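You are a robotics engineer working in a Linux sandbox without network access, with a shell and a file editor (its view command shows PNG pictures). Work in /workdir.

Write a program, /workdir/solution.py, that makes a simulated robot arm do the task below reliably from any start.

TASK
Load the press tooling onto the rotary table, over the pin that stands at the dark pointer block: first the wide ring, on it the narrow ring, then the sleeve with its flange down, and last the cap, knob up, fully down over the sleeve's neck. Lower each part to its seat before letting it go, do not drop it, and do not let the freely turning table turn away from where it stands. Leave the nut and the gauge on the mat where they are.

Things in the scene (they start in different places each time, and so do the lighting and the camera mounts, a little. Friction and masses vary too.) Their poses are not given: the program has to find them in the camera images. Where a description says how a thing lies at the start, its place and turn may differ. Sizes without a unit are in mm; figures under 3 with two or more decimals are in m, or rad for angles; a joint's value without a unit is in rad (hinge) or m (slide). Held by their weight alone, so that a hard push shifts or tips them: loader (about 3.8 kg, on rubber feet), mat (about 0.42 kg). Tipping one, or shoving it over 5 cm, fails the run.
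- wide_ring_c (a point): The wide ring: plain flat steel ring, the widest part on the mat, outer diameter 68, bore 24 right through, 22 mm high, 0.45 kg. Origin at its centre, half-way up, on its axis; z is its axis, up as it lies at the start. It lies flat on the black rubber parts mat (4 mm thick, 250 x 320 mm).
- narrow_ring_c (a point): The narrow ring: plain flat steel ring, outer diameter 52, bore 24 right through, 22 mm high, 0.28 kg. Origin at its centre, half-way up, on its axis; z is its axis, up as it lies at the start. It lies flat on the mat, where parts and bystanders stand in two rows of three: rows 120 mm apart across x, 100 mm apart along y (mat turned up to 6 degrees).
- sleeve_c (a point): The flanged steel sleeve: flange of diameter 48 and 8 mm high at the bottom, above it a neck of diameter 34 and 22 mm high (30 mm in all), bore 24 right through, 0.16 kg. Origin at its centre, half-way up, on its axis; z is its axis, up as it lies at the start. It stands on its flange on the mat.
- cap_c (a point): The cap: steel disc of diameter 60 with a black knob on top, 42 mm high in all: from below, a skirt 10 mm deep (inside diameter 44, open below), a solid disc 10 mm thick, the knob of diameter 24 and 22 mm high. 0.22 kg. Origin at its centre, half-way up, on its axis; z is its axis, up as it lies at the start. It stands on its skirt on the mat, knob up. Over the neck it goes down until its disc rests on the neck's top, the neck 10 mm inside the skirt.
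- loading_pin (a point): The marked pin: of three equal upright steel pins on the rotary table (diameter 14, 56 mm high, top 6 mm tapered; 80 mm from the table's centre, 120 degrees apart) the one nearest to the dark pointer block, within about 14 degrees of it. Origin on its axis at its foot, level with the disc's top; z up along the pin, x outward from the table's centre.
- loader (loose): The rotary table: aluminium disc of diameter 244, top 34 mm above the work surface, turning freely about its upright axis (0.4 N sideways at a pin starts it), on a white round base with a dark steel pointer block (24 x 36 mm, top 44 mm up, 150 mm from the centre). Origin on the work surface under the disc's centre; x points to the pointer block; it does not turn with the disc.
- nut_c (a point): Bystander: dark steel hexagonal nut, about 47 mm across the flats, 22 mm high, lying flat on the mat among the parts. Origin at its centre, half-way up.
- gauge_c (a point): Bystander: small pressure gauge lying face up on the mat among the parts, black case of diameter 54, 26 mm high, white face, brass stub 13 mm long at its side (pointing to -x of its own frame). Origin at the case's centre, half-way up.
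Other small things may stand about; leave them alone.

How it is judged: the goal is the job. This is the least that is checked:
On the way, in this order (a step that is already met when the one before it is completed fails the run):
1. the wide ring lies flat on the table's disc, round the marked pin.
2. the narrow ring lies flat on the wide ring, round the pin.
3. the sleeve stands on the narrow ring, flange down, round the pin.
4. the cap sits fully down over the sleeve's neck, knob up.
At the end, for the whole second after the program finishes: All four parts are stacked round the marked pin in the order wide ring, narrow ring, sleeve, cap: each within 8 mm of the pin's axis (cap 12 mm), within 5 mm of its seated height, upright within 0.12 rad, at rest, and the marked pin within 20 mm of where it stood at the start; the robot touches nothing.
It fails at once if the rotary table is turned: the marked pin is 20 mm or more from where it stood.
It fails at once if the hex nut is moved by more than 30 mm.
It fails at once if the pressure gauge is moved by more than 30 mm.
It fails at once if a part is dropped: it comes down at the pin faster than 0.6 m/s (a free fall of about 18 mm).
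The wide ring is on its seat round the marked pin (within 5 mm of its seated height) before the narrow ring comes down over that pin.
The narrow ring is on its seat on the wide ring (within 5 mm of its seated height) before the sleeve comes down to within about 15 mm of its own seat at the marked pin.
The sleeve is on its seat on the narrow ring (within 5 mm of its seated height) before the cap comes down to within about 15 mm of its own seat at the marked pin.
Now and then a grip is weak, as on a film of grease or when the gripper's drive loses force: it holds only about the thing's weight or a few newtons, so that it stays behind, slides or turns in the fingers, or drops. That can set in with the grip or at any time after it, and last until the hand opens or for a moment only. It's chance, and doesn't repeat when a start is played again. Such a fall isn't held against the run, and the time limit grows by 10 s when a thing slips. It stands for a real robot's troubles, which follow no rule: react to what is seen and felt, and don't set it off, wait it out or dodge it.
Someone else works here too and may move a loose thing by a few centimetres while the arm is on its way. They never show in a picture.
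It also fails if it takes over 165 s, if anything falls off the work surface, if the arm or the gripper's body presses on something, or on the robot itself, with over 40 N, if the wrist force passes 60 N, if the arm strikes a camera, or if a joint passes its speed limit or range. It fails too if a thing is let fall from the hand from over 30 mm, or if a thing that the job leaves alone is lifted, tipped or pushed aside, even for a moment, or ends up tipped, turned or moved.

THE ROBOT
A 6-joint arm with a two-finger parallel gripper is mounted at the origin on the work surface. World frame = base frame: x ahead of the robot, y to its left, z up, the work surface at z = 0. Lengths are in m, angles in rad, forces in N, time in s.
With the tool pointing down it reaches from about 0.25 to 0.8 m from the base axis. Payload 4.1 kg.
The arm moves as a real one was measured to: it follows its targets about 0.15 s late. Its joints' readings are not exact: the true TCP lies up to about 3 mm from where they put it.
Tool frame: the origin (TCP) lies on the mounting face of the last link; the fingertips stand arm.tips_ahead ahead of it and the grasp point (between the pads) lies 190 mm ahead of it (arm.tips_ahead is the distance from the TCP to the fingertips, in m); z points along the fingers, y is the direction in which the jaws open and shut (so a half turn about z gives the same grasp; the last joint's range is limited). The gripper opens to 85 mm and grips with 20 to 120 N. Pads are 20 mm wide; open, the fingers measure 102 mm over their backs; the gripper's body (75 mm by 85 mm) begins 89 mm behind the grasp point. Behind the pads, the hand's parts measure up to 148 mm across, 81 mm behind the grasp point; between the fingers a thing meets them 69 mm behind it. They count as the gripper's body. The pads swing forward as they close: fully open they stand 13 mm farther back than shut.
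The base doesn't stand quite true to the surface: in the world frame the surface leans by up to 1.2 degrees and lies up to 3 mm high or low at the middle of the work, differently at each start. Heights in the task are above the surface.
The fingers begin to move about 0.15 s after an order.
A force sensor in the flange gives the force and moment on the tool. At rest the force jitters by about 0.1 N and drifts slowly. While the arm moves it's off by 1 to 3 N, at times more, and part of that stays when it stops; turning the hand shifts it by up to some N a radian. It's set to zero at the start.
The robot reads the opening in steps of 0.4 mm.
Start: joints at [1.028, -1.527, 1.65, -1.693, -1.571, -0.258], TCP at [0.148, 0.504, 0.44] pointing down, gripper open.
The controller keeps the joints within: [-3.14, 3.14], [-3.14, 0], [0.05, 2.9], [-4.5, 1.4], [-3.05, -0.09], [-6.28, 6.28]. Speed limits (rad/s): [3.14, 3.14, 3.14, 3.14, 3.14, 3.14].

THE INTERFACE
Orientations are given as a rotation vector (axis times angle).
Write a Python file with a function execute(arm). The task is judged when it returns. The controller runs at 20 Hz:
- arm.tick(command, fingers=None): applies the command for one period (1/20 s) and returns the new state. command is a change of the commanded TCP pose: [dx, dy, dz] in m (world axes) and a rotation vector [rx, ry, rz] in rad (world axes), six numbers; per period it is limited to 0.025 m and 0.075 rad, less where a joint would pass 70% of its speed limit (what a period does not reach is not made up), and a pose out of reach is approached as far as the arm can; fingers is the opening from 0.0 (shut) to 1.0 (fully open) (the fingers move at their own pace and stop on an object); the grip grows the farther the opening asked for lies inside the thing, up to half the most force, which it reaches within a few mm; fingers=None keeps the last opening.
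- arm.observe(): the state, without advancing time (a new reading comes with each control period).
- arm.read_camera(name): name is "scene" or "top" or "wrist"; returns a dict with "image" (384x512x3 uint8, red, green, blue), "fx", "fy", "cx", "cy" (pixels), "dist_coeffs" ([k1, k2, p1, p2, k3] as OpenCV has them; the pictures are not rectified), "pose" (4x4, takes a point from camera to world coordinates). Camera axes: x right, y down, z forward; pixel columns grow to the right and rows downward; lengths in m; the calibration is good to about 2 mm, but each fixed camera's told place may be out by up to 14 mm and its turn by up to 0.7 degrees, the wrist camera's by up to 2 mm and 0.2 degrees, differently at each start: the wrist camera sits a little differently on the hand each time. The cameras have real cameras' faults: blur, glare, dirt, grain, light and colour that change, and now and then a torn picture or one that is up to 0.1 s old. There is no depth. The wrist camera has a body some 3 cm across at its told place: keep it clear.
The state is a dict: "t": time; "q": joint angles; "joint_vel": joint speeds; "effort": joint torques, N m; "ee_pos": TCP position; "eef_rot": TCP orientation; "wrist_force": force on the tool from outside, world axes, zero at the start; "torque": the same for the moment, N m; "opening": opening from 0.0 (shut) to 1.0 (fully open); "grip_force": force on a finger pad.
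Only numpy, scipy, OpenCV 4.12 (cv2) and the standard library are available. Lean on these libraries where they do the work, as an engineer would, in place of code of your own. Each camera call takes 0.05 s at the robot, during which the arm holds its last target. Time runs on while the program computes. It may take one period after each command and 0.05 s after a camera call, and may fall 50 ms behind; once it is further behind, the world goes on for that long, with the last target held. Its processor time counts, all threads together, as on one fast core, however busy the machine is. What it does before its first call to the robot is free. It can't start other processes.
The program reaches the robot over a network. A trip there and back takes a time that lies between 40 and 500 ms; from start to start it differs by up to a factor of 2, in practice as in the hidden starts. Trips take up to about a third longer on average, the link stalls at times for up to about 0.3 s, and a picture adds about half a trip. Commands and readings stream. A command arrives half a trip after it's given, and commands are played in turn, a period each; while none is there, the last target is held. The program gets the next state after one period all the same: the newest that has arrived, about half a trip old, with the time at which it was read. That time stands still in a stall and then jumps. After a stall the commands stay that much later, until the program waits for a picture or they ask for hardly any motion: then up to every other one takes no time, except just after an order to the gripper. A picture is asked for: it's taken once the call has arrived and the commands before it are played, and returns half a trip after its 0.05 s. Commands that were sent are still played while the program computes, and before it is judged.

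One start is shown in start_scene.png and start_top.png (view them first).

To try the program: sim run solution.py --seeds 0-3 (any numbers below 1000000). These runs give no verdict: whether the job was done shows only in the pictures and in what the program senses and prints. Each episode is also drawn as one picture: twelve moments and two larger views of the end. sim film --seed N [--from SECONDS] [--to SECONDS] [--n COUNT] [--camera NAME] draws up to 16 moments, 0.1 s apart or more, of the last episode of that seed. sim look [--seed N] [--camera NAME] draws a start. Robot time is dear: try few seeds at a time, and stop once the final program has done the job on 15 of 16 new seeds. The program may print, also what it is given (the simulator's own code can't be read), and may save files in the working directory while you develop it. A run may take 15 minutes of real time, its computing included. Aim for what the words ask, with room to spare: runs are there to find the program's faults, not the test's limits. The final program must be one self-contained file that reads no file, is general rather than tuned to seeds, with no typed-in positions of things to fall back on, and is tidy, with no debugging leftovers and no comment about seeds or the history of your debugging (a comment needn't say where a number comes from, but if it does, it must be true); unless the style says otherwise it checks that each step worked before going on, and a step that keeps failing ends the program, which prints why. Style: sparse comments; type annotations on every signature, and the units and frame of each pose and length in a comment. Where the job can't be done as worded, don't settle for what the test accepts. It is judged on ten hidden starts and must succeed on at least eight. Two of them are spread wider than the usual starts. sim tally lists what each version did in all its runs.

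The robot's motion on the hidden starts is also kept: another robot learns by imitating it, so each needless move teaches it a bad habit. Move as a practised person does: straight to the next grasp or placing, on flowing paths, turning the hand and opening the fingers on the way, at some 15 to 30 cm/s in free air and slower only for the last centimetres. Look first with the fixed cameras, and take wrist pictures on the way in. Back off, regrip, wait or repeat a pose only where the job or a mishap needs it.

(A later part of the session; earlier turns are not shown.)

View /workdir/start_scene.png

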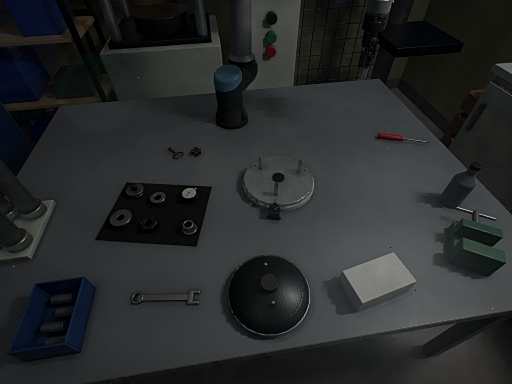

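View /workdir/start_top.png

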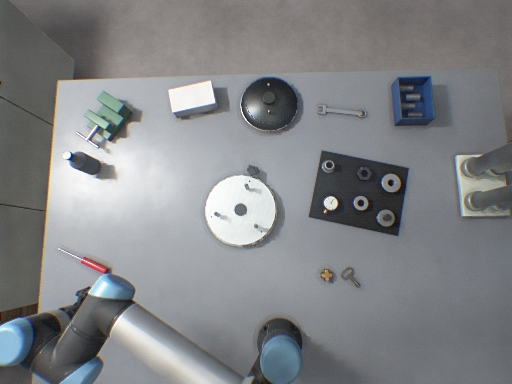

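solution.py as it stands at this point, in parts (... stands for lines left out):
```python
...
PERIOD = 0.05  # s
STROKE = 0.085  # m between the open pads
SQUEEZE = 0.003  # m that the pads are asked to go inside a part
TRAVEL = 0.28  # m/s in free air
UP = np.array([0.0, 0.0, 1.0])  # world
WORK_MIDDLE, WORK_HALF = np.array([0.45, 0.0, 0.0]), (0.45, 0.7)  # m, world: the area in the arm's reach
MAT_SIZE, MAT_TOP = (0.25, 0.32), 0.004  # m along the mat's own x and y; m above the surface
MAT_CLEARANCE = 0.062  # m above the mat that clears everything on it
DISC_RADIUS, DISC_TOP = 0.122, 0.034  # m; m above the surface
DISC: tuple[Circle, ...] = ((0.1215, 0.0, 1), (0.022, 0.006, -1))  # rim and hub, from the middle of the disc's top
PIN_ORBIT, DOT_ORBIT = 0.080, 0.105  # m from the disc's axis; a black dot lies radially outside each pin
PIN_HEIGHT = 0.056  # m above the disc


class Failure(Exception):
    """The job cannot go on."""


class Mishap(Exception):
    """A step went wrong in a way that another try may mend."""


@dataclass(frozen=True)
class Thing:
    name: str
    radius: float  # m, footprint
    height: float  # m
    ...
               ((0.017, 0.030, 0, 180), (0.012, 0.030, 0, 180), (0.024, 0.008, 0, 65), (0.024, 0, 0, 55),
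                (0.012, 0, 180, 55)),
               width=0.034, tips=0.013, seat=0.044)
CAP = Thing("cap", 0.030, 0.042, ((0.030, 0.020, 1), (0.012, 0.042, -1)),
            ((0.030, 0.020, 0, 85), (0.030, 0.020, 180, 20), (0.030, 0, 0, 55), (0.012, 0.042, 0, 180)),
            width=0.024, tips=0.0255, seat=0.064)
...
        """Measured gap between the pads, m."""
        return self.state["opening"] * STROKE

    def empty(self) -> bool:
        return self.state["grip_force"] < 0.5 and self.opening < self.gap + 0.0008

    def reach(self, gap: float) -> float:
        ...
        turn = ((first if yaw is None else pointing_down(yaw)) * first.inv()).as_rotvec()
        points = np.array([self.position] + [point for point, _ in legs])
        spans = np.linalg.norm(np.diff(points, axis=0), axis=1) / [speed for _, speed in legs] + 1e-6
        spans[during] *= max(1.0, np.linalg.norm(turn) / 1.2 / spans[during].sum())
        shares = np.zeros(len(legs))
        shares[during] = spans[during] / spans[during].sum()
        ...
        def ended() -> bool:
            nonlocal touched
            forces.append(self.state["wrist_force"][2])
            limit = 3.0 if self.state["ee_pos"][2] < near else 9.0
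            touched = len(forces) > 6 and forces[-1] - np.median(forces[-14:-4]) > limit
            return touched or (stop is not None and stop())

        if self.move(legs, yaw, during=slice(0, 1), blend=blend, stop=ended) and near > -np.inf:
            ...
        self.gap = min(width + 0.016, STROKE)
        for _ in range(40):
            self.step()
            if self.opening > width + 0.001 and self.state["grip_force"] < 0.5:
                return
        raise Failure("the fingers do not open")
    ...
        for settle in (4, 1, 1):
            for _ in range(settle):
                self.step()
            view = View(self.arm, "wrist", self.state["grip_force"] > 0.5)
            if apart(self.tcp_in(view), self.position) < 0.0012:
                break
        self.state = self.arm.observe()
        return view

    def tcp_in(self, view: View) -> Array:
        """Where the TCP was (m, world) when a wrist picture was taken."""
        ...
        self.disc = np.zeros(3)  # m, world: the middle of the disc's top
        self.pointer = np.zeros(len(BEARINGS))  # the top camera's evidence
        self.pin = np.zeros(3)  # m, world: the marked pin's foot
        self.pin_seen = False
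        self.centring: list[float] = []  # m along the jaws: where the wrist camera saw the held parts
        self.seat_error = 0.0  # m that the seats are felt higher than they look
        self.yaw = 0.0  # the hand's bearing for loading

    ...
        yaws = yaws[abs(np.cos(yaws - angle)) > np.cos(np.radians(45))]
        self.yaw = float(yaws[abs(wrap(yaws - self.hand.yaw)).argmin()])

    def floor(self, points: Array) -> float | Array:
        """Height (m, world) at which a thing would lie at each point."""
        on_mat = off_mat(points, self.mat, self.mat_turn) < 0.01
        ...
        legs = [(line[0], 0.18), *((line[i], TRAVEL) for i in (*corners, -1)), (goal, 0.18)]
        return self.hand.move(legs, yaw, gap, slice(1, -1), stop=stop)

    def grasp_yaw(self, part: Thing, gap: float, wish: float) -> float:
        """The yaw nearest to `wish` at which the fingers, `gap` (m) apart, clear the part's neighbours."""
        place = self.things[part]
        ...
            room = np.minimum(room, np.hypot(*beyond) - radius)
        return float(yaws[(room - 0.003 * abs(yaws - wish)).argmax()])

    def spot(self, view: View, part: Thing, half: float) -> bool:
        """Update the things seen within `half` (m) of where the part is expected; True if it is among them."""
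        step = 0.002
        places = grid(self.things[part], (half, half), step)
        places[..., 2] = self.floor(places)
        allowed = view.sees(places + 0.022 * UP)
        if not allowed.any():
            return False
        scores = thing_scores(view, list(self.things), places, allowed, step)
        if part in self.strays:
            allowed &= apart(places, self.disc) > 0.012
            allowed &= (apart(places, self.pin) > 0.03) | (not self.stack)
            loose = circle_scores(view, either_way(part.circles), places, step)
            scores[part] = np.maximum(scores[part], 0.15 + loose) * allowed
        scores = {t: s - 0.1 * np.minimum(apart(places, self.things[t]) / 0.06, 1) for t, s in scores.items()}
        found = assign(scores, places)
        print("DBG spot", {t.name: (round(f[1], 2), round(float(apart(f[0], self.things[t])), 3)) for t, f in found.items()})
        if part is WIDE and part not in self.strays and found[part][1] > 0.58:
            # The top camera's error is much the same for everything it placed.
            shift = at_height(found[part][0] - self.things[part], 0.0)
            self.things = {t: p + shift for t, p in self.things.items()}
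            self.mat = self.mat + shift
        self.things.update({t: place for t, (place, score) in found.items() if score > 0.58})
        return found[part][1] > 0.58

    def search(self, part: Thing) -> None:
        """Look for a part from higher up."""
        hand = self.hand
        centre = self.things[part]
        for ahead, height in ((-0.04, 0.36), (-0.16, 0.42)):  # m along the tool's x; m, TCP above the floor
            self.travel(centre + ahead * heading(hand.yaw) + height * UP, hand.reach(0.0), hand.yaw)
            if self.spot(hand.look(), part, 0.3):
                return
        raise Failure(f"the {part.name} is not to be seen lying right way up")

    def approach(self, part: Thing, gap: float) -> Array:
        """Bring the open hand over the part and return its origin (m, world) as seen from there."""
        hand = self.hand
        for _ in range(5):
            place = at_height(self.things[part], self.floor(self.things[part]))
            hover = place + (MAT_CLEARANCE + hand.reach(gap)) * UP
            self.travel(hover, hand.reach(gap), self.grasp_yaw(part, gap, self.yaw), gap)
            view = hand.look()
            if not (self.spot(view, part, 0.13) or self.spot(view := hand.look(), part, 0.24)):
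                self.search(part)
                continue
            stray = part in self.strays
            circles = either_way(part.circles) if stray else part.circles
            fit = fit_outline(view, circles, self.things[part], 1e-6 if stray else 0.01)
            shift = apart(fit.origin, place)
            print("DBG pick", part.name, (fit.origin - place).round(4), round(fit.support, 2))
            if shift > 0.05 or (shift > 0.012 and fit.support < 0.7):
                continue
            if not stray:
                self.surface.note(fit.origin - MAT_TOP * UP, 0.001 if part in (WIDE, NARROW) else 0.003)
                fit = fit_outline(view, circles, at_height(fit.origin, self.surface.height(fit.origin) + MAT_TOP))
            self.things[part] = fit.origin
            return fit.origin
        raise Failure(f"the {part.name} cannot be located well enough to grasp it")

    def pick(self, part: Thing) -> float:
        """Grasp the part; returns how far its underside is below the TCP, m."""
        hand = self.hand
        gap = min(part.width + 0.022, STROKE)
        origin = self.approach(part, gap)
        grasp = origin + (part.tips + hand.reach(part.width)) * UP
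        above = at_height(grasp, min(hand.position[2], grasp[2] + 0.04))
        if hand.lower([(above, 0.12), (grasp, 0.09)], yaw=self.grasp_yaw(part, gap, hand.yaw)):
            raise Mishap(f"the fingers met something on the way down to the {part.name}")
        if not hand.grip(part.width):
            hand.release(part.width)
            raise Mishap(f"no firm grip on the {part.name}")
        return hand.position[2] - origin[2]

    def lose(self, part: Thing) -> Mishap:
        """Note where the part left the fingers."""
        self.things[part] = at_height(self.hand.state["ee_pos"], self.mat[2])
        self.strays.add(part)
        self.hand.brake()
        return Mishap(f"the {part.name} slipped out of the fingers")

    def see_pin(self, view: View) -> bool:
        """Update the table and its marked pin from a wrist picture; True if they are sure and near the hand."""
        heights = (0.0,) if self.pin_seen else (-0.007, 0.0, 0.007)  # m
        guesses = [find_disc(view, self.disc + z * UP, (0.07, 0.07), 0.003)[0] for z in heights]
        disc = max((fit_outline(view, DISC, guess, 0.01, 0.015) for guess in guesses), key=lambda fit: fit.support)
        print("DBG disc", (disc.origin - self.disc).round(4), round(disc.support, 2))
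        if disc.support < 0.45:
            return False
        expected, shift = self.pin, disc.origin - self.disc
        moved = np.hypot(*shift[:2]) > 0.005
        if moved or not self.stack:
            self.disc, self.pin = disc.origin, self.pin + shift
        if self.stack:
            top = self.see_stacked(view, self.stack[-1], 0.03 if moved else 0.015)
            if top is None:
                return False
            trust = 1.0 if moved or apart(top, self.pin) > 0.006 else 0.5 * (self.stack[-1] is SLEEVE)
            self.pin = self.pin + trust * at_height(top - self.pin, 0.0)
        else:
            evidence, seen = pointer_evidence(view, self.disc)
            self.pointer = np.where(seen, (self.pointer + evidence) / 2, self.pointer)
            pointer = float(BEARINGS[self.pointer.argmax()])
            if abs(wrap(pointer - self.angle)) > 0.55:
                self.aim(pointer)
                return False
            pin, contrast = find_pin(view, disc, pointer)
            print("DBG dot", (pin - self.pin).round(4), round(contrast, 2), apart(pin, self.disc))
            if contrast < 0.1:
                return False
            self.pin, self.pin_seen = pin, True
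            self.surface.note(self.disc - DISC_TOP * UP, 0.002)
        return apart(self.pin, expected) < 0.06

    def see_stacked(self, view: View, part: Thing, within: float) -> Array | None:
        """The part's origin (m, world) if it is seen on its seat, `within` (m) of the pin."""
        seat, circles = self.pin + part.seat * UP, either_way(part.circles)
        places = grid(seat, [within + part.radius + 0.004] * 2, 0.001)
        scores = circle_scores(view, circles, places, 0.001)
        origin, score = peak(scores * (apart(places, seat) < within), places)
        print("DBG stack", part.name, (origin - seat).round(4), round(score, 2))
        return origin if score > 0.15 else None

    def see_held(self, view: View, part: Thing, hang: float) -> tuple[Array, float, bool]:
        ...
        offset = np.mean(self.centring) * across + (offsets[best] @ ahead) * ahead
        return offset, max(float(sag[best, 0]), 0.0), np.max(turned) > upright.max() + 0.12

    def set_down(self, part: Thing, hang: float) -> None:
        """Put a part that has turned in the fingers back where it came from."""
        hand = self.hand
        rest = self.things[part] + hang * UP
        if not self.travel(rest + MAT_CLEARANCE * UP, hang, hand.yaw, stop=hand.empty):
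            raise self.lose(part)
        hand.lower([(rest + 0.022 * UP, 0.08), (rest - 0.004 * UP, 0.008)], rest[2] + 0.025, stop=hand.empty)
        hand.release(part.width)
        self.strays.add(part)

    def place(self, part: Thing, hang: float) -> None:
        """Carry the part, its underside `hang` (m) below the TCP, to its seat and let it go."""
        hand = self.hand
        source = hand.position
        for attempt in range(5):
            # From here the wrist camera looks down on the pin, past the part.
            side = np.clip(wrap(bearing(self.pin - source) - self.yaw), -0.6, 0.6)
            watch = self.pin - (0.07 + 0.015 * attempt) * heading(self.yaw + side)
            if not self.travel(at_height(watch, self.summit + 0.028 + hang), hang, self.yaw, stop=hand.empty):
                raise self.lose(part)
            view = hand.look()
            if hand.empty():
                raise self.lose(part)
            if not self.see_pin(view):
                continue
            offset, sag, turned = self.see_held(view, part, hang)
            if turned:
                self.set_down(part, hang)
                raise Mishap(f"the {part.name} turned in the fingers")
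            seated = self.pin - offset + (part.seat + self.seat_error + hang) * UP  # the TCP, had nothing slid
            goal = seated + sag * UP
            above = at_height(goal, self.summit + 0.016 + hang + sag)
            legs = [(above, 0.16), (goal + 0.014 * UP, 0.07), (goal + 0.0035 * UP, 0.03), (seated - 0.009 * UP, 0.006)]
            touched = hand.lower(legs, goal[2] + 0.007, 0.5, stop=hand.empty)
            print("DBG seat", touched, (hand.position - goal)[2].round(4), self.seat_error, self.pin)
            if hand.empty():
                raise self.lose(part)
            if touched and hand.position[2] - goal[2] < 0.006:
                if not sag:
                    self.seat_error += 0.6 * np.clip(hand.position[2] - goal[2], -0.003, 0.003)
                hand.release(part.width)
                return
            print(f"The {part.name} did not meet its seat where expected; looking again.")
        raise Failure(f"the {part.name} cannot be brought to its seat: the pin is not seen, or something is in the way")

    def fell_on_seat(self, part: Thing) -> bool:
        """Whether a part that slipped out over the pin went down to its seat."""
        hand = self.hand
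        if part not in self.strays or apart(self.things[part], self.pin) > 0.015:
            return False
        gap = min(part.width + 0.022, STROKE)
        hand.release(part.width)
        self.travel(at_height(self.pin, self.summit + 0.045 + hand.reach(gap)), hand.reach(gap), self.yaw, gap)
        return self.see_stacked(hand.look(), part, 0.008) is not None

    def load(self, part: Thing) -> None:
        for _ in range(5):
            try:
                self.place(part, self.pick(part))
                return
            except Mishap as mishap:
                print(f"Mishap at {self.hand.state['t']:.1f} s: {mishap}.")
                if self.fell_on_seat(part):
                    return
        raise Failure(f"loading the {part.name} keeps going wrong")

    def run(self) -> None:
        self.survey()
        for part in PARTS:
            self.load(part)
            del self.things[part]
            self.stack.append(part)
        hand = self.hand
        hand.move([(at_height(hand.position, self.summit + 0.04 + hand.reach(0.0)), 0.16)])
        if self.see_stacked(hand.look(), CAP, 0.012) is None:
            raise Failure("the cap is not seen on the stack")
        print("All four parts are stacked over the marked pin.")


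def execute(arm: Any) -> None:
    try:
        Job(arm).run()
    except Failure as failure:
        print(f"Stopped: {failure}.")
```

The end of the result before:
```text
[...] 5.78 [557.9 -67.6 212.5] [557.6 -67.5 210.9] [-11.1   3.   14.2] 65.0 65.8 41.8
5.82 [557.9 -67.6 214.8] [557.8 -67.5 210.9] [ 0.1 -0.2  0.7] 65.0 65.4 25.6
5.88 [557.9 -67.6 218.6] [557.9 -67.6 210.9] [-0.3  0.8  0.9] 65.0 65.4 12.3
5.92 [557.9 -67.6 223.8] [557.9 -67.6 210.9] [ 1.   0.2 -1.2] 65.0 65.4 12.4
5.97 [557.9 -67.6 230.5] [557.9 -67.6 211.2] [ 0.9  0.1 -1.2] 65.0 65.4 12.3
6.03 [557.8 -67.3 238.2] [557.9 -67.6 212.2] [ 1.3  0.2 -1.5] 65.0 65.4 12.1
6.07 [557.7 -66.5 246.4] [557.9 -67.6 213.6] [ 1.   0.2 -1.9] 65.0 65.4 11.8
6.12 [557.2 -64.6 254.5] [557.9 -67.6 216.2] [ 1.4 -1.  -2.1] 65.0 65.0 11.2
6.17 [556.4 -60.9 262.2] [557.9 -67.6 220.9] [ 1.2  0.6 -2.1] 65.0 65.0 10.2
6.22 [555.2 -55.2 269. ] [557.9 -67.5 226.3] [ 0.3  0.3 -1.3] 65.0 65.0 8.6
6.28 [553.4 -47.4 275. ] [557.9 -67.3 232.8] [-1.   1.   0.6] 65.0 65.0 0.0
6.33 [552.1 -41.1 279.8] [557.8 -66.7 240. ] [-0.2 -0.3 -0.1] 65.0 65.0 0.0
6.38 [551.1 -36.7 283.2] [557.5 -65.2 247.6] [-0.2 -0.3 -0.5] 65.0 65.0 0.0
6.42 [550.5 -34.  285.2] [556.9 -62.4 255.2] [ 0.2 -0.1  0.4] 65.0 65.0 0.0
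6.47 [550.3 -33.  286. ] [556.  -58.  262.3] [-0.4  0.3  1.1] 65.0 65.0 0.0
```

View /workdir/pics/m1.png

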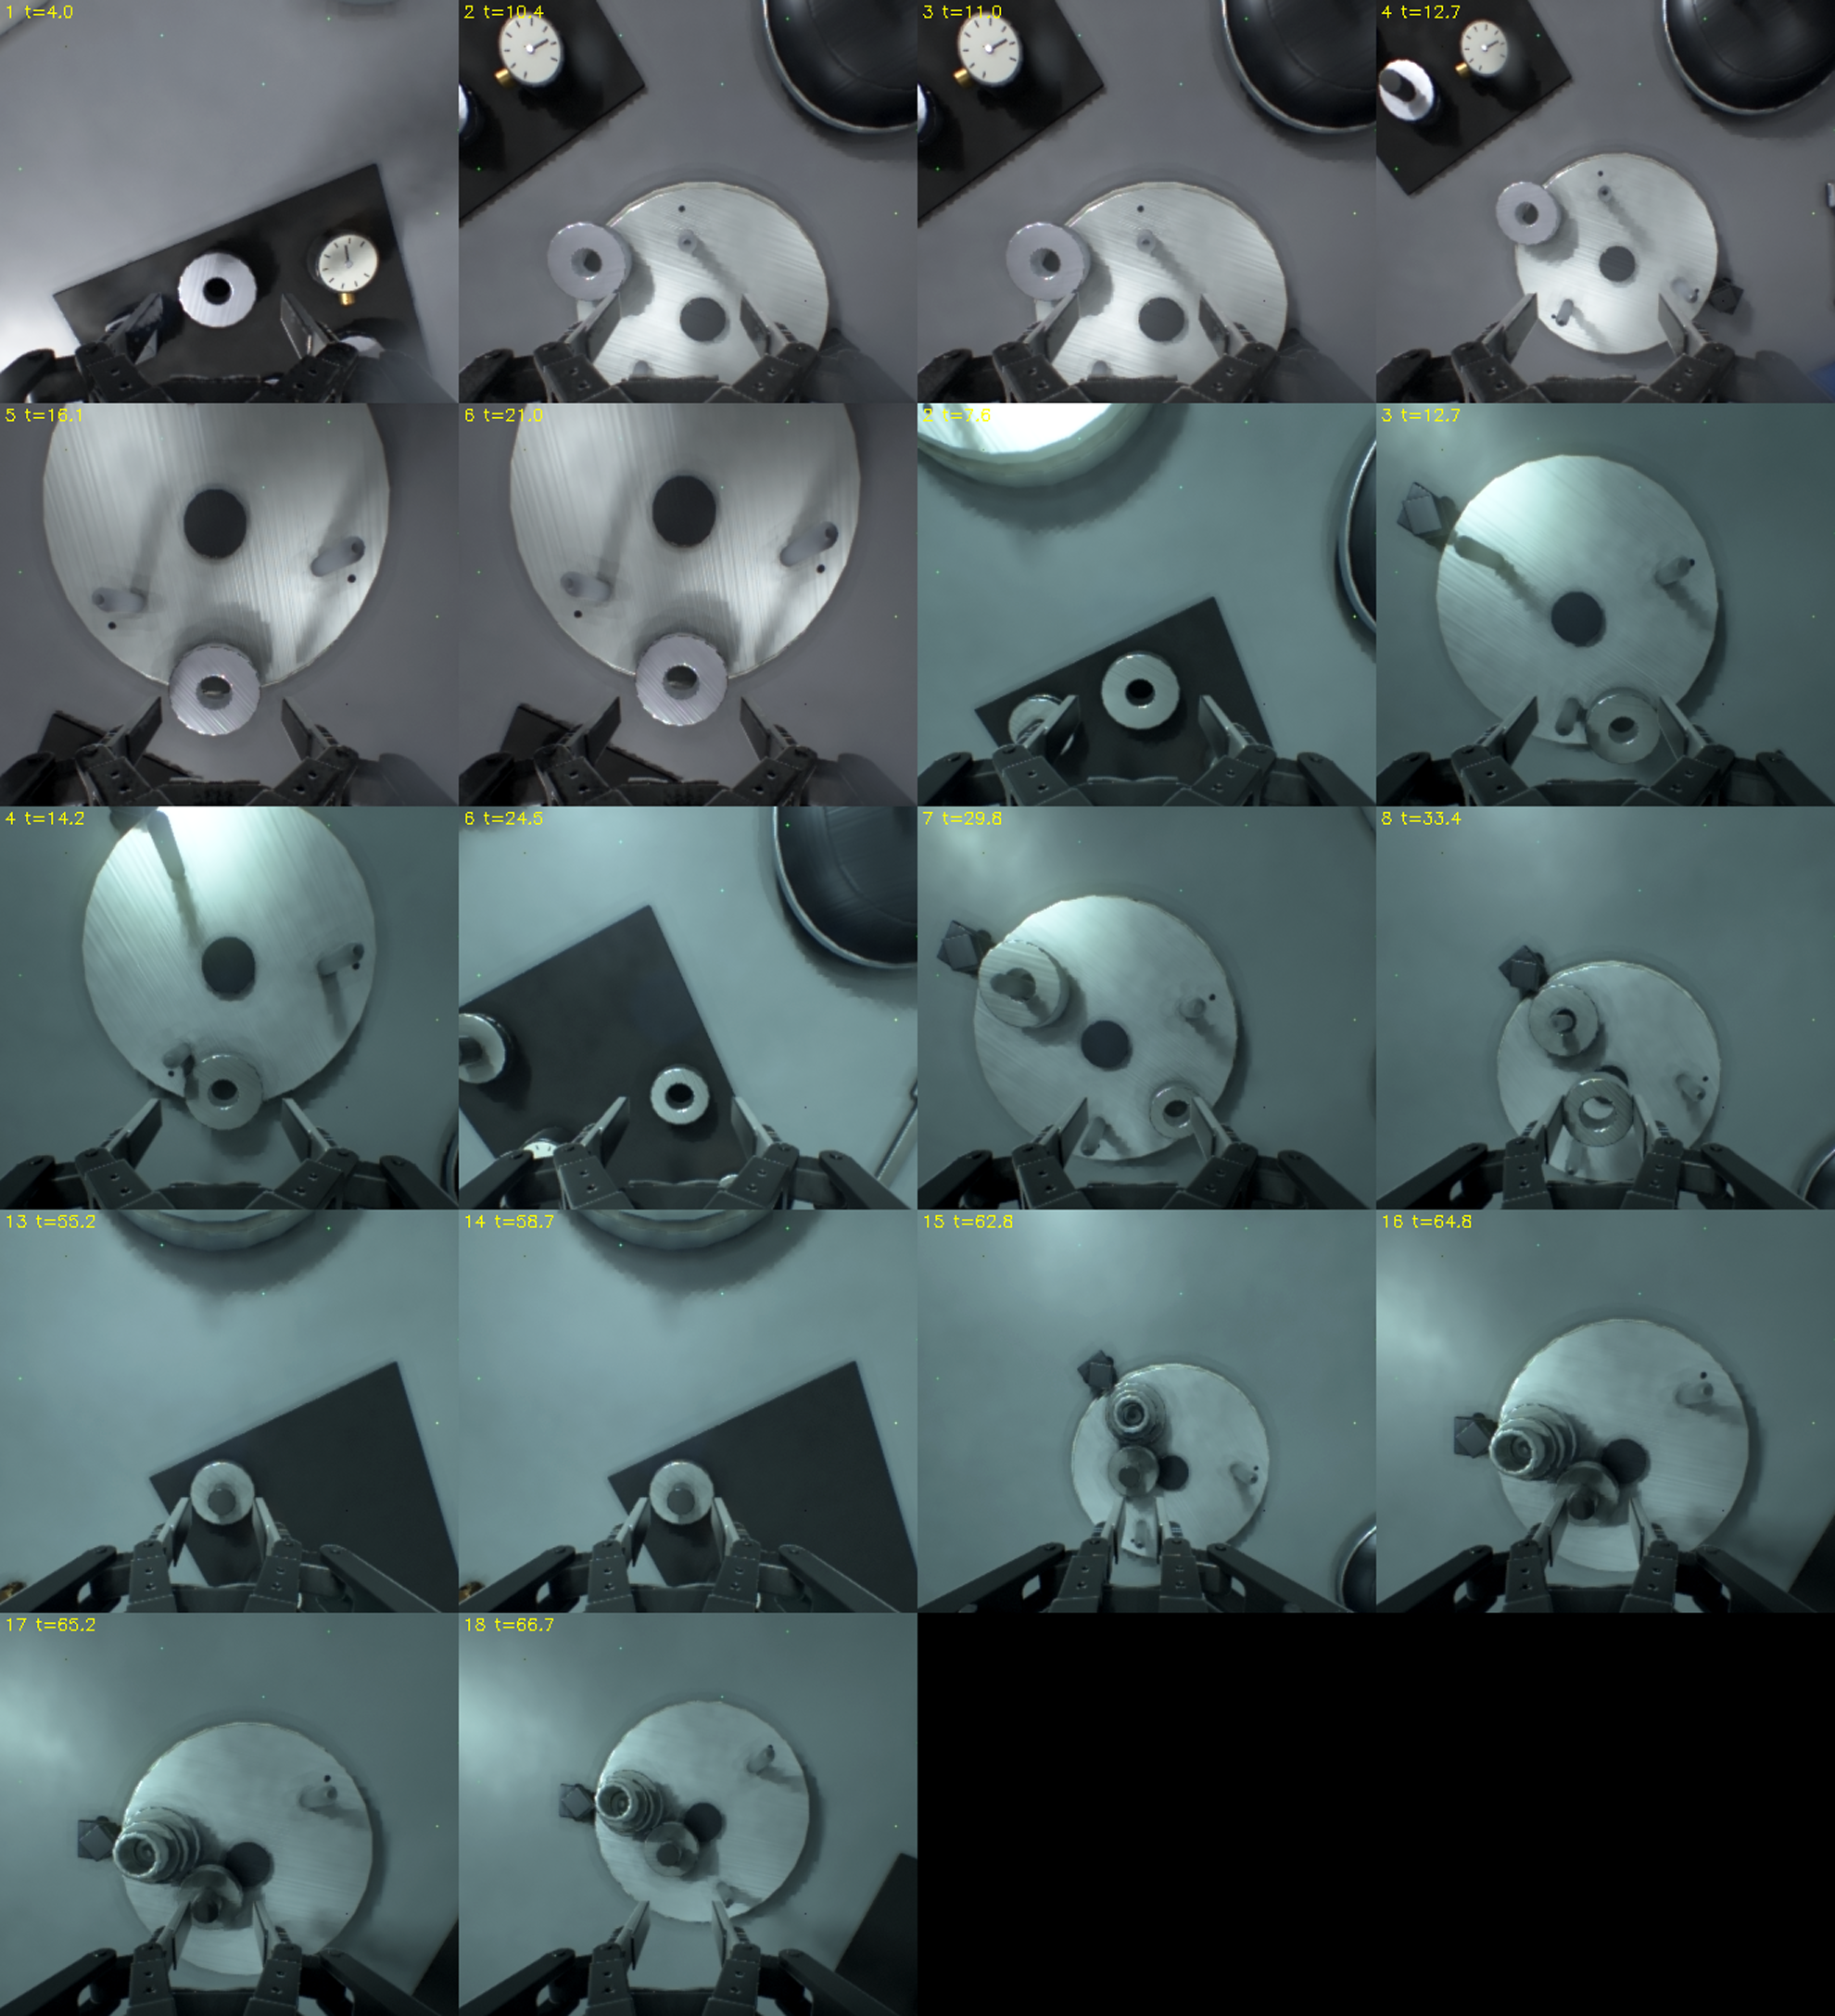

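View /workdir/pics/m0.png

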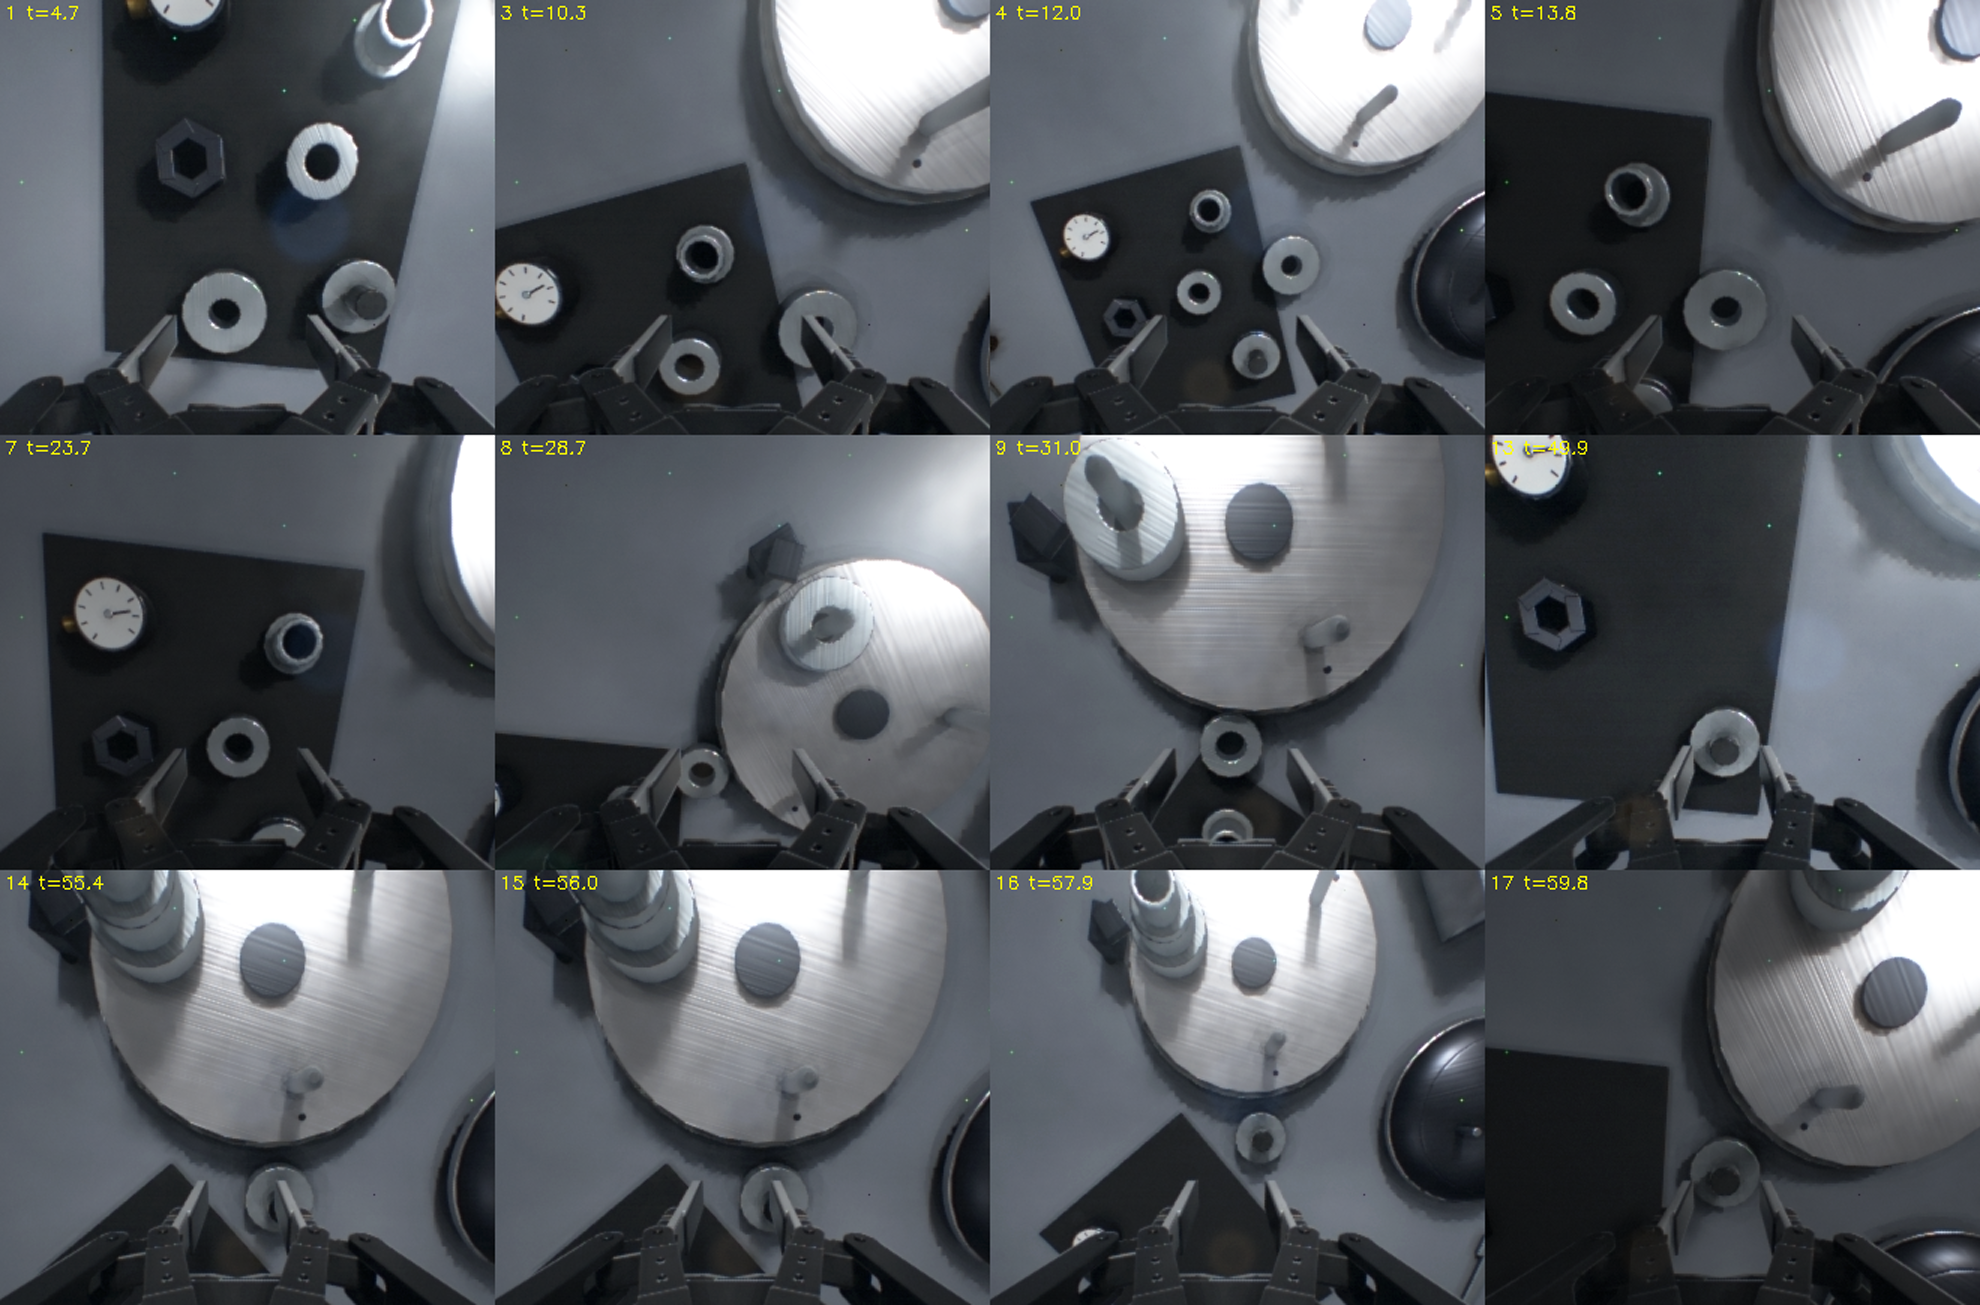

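```bash
cd /workdir; python - <<'E'
s=open('solution.py').read()
def rep(a,b,n=1):
    global s
    assert s.count(a)>=1,a
    s=s.replace(a,b)
def between(a,b,new):
    global s
    i=s.index(a); j=s.index(b,i); s=s[:i]+new+s[j:]
rep('((0.030, 0.020, 1), (0.012, 0.042, -1))','((0.0296, 0.020, 1), (0.012, 0.042, -1))')
rep('''that another try may mend."""
''','''that another try may mend."""


class Dropped(Mishap):
    """The part fell on the way, and has to be looked for."""
''')
rep('np.linalg.norm(turn) / 1.2 /','np.linalg.norm(turn) / TURN_RATE /')
rep('''TRAVEL = 0.28  # m/s in free air
''','''TRAVEL = 0.28  # m/s in free air
TURN_RATE = 1.0  # rad/s
SURE = 0.58  # least score at which a thing counts as seen
''')
rep('''            limit = 3.0 if self.state["ee_pos"][2] < near else 9.0
            touched = len(forces) > 6 and forces[-1] - np.median(forces[-14:-4]) > limit
''','''            if len(forces) > 6:
                before, now = forces[-2:] - np.median(forces[-14:-4])
                touched = now > 9 or (self.state["ee_pos"][2] < near and now > 3 and before > 1.5)
''')
rep('''                break
        self.state = self.arm.observe()
        return view''','''                break
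        else:  # the controller has cut a command short
            self.position, self.rotation = self.tcp_in(view), Rotation.from_rotvec(self.arm.observe()["eef_rot"])
        self.state = self.arm.observe()
        return view''')
between('    def floor(self','    def grasp_yaw','''    def ground(self, points: Array) -> float | Array:
        """Height (m, world) at which a thing would lie at each point, on the mat or the bench."""
        return self.surface.height(points) + MAT_TOP * (off_mat(points, self.mat, self.mat_turn) < 0.015)

    def clearance(self, points: Array) -> Array:
        """Lowest height (m, world) at which the fingertips or a held part may pass each point."""
        return np.where(apart(points, self.disc) < TABLE_ZONE, self.summit + 0.022,
                        self.surface.height(points) + MAT_TOP + MAT_CLEARANCE)

    def travel(self, goal: Array, below: float, yaw: float, gap: float | None = None,
               stop: Callable[[], bool] | None = None) -> bool:
        """Take the TCP to `goal` over whatever stands between; the hand's load ends `below` (m) under the TCP."""
        hand = self.hand
        line = np.linspace(hand.position, goal, 40)
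        lowest = below + self.clearance(line)
        line[:, 2] = np.maximum(np.linspace(*np.maximum(line[[0, -1], 2], lowest[[0, -1]]), len(line)), lowest)
        over_table = apart(line, self.disc) < TABLE_ZONE
        corners = [i + int(over_table[i + 1]) for i in np.flatnonzero(over_table[1:] != over_table[:-1])]
        lift = 0.08 if over_table[0] and hand.holding() else 0.18  # m/s; a slow leg has a tight corner
        legs = [(line[0], lift), *((line[i], TRAVEL) for i in (*corners, -1)), (goal, 0.18)]
        return hand.move(legs, yaw, gap, slice(1, -1), stop=stop)

''')
rep('''PIN_HEIGHT = 0.056  # m above the disc
''','''PIN_HEIGHT = 0.056  # m above the disc
TABLE_ZONE = 0.16  # m from the disc's axis within which the hand could meet a pin
''')
rep('''    def empty(self)''','''    def holding(self) -> bool:
        return self.state["grip_force"] > 0.5

    def empty(self)''')
rep('return self.state["grip_force"] < 0.5 and self.opening < self.gap','return not self.holding() and self.opening < self.gap')
rep('width + 0.001 and self.state["grip_force"] < 0.5','width + 0.001 and not self.holding()')
rep('"wrist", self.state["grip_force"] > 0.5)','"wrist", self.holding())')
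rep('''        self.pin_seen = False
''','''        self.pin_seen = False
        self.top_corrected = False
''')
between('    def spot(self','    def see_pin','''    def spot(self, view: View, part: Thing, half: float) -> bool:
        """Update the things seen within `half` (m) of where the part is expected; True if it is among them."""
        step = 0.002
        places = grid(self.things[part], (half, half), step)
        places[..., 2] = self.ground(places)
        allowed = view.sees(places + 0.022 * UP)
        if not allowed.any():
            return False
        scores = thing_scores(view, list(self.things), places, allowed, step)
        if part in self.strays:
            scores[part] = np.maximum(scores[part], self.stray_scores(view, part, places, step))
            scores[part] *= apart(places, self.disc) > DISC_RADIUS
        found = assign({t: s - 0.1 * np.minimum(apart(places, self.things[t]) / 0.06, 1) for t, s in scores.items()}, places)
        if part in self.strays:
            places[..., 2] = self.disc[2]
            on_disc = (apart(places, self.disc) < DISC_RADIUS + 0.02) & (apart(places, self.disc) > 0.01)
            on_disc &= (apart(places, self.pin) > 0.03) | (not self.stack)
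            place, score = peak(self.stray_scores(view, part, places, step) * on_disc, places)
            found[part] = max(found[part], (place, score - 0.05), key=lambda f: f[1])
        print("DBG spot", {t.name: (round(f[1], 2), round(float(apart(f[0], self.things[t])), 3)) for t, f in found.items()})
        seen = {thing: place for thing, (place, score) in found.items() if score > SURE}
        if seen and not self.top_corrected:
            # The top camera's error is much the same for everything it placed.
            shift = at_height(np.median([place - self.things[t] for t, place in seen.items()], axis=0), 0.0)
            self.things = {thing: place + shift for thing, place in self.things.items()}
            self.mat, self.disc, self.pin = self.mat + shift, self.disc + shift, self.pin + shift
            self.top_corrected = True
        self.things.update(seen)
        return part in seen

    @staticmethod
    def stray_scores(view: View, part: Thing, places: Array, step: float) -> Array:
        """Scores for a part on any background, raised to compare with those on the mat."""
        return 0.15 + circle_scores(view, either_way(part.circles), places, step)

    def overlook(self, place: Array, back: float, height: float) -> View:
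        """A wrist picture from `back` (m) behind a place and with the TCP `height` (m) above the surface."""
        hand = self.hand
        point = at_height(place, 0.0) - back * heading(hand.yaw)
        point *= np.clip(np.linalg.norm(point), 0.3, 0.74) / np.linalg.norm(point)
        self.travel(at_height(point, self.surface.height(point) + height), hand.reach(0.0), hand.yaw, STROKE)
        return hand.look()

    def search(self, part: Thing) -> bool:
        """Look for a part from higher up; True if it has fallen onto its seat."""
        last = self.things[part]
        for back, height in ((0.07, 0.36), (0.2, 0.44), (-0.06, 0.44)):
            view = self.overlook(last, back, height)
            if apart(last, self.pin) < 0.03 and self.pin_seen:
                if self.see_stacked(view, part, 0.008, 0.5) is not None:
                    return True
            elif apart(last, self.disc) < 0.2 and not self.pin_seen:
                self.see_pin(view)
            if self.spot(view, part, 0.28):
                return False
        raise Failure(f"the {part.name} is not to be seen lying flat and right way up")

    def approach(self, part: Thing, gap: float) -> Array:
        """Bring the open hand over the part and return its origin (m, world) as seen from there."""
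        hand = self.hand
        for _ in range(5):
            place = self.things[part]
            hover = at_height(place, max(place[2] + MAT_CLEARANCE, self.clearance(place)) + hand.reach(gap))
            self.travel(hover, hand.reach(gap), self.grasp_yaw(part, gap, self.yaw), gap)
            view = hand.look()
            if not self.spot(view, part, 0.13):
                view = hand.look()
                if not self.spot(view, part, 0.24):
                    self.search(part)
                    continue
            stray = part in self.strays
            circles = either_way(part.circles) if stray else part.circles
            fit = fit_outline(view, circles, self.things[part], 1e-6 if stray else 0.015)
            shift = apart(fit.origin, place)
            print("DBG pick", part.name, (fit.origin - place).round(4), round(fit.support, 2))
            if shift > 0.05 or fit.support < (0.7 if shift > 0.012 else 0.5):
                continue
            if not stray:
                self.surface.note(fit.origin - MAT_TOP * UP, 0.001 if part in (WIDE, NARROW) else 0.0025)
                fit = fit_outline(view, circles, at_height(fit.origin, self.surface.height(fit.origin) + MAT_TOP))
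            self.things[part] = fit.origin
            return fit.origin
        raise Failure(f"the {part.name} cannot be located well enough to grasp it")

    def pick(self, part: Thing) -> float:
        """Grasp the part; returns how far its underside is below the TCP, m."""
        hand = self.hand
        gap = min(part.width + 0.022, STROKE)
        origin = self.approach(part, gap)
        grasp = origin + (part.tips + hand.reach(part.width)) * UP
        legs = [(at_height(grasp, hand.position[2] - 0.012), 0.15), (grasp, 0.1)]
        if hand.lower(legs, yaw=self.grasp_yaw(part, gap, hand.yaw)):
            raise Mishap(f"the fingers met something on the way down to the {part.name}")
        if not hand.grip(part.width):
            hand.release(part.width)
            raise Mishap(f"no firm grip on the {part.name}")
        return hand.position[2] - origin[2]

    def lose(self, part: Thing) -> Mishap:
        """Note where the part left the fingers."""
        here = self.hand.state["ee_pos"]
        self.hand.brake()
        if apart(here, self.things[part]) < 0.015:
            return Mishap(f"the {part.name} stayed behind")
        self.things[part] = at_height(here, self.ground(here))
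        self.strays.add(part)
        return Dropped(f"the {part.name} slipped out of the fingers")

''')
rep('''        disc = max((fit_outline(view, DISC, guess, 0.01, 0.015) for guess in guesses), key=lambda fit: fit.support)
''','''        fits = [fit_outline(view, DISC, guess, 0.002 if self.pin_seen else 0.015, 0.015) for guess in guesses]
        disc = max(fits, key=lambda fit: fit.support)
''')
rep('''        expected, shift = self.pin, disc.origin - self.disc
        moved = np.hypot(*shift[:2]) > 0.005
        if moved or not self.stack:
            self.disc, self.pin = disc.origin, self.pin + shift
        if self.stack:
            top = self.see_stacked(view, self.stack[-1], 0.03 if moved else 0.015)
''','''        expected, shift = self.pin, at_height(disc.origin - self.disc, 0.0)
        moved = np.linalg.norm(shift) > 0.005
        if moved:
            self.disc, self.pin = self.disc + shift, self.pin + shift
        if self.stack:
            top = self.see_stacked(view, self.stack[-1], 0.03 if moved else 0.02, 0.35)
''')
rep('''            evidence, seen = pointer_evidence(view, self.disc)
''','''            self.disc = disc.origin
            evidence, seen = pointer_evidence(view, self.disc)
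''')
rep('within: float) -> Array | None','within: float, least: float) -> Array | None')
rep('''on its seat, `within` (m) of the pin."""''','''on its seat, `within` (m) of the pin, scoring at `least`."""''')
rep('score > 0.15 else','score > least else')
between('    def set_down','def execute','''    def set_down(self, part: Thing, hang: float) -> None:
        """Put a badly held part back where it came from."""
        hand = self.hand
        rest = self.things[part] + hang * UP
        if apart(hand.position, rest) > 0.005:
            if not self.travel(rest + MAT_CLEARANCE * UP, hang, hand.yaw, stop=hand.empty):
                raise self.lose(part)
        slow = at_height(rest, min(hand.position[2], rest[2] + 0.02))
        hand.lower([(slow, 0.08), (rest, 0.008)], slow[2] + 0.003, stop=hand.empty)
        hand.release(part.width)

    def carry(self, part: Thing, hang: float, source: Array, extra: float) -> View:
        """Carry the part to where the wrist camera sees the pin and the disc's hub past it, `extra` (m) farther back."""
        hand = self.hand
        inward = heading(self.yaw + np.clip(wrap(bearing(self.pin - source) - self.yaw), -0.5, 0.5))
        back = max(0.075, 0.045 + (self.pin - self.disc) @ inward) + extra
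        firmest = 0.0

        def slipping() -> bool:
            nonlocal firmest
            firmest = max(firmest, hand.state["grip_force"])
            lifting_off = hand.position[2] - hang - self.things[part][2] < 0.025
            return hand.empty() or (lifting_off and hand.state["grip_force"] < 0.5 * firmest)

        watch = at_height(self.pin - back * inward, self.summit + 0.028 + hang)
        if self.travel(watch, hang, self.yaw, stop=slipping):
            view = hand.look()
            if not hand.empty():
                return view
        if hand.empty():
            raise self.lose(part)
        self.set_down(part, hang)
        raise Mishap(f"the grip on the {part.name} went weak")

    def seat(self, part: Thing, hang: float, offset: Array, sag: float) -> bool:
        """Lower the part over the pin; True if it came to rest at its seat's height."""
        hand = self.hand
        seated = self.pin - offset + (part.seat + self.seat_error + hang) * UP  # the TCP, had nothing slid
        doubt = sag + 0.003 * (part in self.strays)
        first = seated + doubt * UP  # the earliest that it should touch
        above = at_height(first, self.summit + 0.017 + hang + sag)
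        legs = [(above, 0.2), (first + 0.014 * UP, 0.07), (first + 0.0035 * UP, 0.03), (seated - 0.009 * UP, 0.006)]
        touched = hand.lower(legs, first[2] + 0.007, 0.5, stop=hand.empty)
        print("DBG seat", touched, (hand.position - seated)[2].round(4), self.seat_error, self.pin)
        if hand.empty():
            dropped = self.lose(part)
            hand.release(part.width)
            raise dropped
        if not touched or hand.position[2] - first[2] > 0.006:
            return False
        if not doubt:
            self.seat_error += 0.6 * np.clip(hand.position[2] - seated[2], -0.003, 0.003)
        return True

    def place(self, part: Thing, hang: float) -> None:
        """Carry the part, its underside `hang` (m) below the TCP, to its seat and let it go."""
        source = self.hand.position
        for attempt in range(5):
            view = self.carry(part, hang, source, 0.015 * attempt)
            if not self.see_pin(view):
                continue
            offset, sag, turned = self.see_held(view, part, hang)
            if turned:
                self.set_down(part, hang)
                raise Mishap(f"the {part.name} turned in the fingers")
            if self.seat(part, hang, offset, sag):
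                self.hand.release(part.width)
                return
            print(f"The {part.name} did not meet its seat where expected; looking again.")
        self.set_down(part, hang)
        raise Failure(f"the {part.name} cannot be seated: the pin or the stack is not seen, or something is in the way")

    def load(self, part: Thing) -> None:
        for _ in range(5):
            try:
                self.place(part, self.pick(part))
                return
            except Mishap as mishap:
                print(f"Mishap at {self.hand.state['t']:.1f} s: {mishap}.")
                if isinstance(mishap, Dropped) and self.search(part):
                    return
        raise Failure(f"loading the {part.name} keeps going wrong")

    def run(self) -> None:
        self.survey()
        for part in PARTS:
            self.load(part)
            del self.things[part]
            self.stack.append(part)
        hand = self.hand
        hand.move([(at_height(hand.position, max(hand.position[2], self.summit + 0.04 + hand.reach(0.0))), 0.16)])
        if all(self.see_stacked(hand.look(), CAP, 0.012, 0.35) is None for _ in range(2)):
            raise Failure("the cap is not seen on the stack")
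        print("All four parts are stacked over the marked pin.")


''')
open('solution.py','w').write(s)
E
cat > t12.py <<'E'
from solution import *; import pickle,glob,sys
class A:
    def __init__(s,r): s.r=r
    def read_camera(s,n): return s.r
pins={'r_227079_19102':[.4115,-.320,.031],'r_227099_19104':[.5316,.0792,.0335],'r_227119_19105':[.575,-.3868,.037],'r_227081_19106':[.4625,.2785,.0365],'r_226114_7986':[.5802,-.2055,.0353],'r_226119_7987':[.61,.218,.034],'r_227389_23973':[.5609,.2744,.0315],'r_227417_23972':[.49,.3108,.038]}
for f,pin in pins.items():
    sh,log=pickle.load(open('data/'+f+'.pkl','rb')); o=[]
    for n,r,s,p in sh:
        if n!='wrist' or s['grip_force']<1: continue
        v=View(A(r),'wrist',True); part=min(PARTS,key=lambda q:abs(q.width-.003-s['opening']*.085))
        seat=np.array(pin)+part.seat*UP; pl=grid(seat,(.05,.05),.001)
        o.append(part.name[0]+' '+'/'.join('%.2f'%(circle_scores(v,c,pl,.001)*(apart(pl,seat)<.008)).max() for c in (either_way(part.circles),either_way(part.circles[:1]))))
    print(f,o)
E
python t12.py
```

```text
r_227079_19102 ['w 0.22/0.17', 'n 0.42/0.33', 's 0.51/0.76', 'c 0.60/0.59']
r_227099_19104 ['w 0.24/0.14', 'n 0.46/0.40', 's 0.53/0.77', 's 0.52/0.76', 'c 0.65/0.47']
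r_227119_19105 ['w 0.30/0.18', 'w 0.31/0.15', 'n 0.42/0.35', 's 0.44/0.71', 'c 0.65/0.57']
r_227081_19106 ['w 0.23/0.18', 'w 0.24/0.21', 'n 0.36/0.33', 's 0.48/0.78', 'c 0.65/0.54']
r_226114_7986 ['w 0.19/0.04', 'n 0.41/0.28', 's 0.41/0.62', 'c 0.50/0.49']
r_226119_7987 ['w 0.25/0.12', 'n 0.53/0.42', 's 0.60/0.81', 'c 0.74/0.66']
r_227389_23973 ['w 0.17/0.10', 'n 0.42/0.37', 's 0.51/0.64', 'c 0.70/0.57']
r_227417_23972 ['w 0.15/0.05', 'n 0.40/0.39', 's 0.46/0.70', 'c 0.73/0.63']
```

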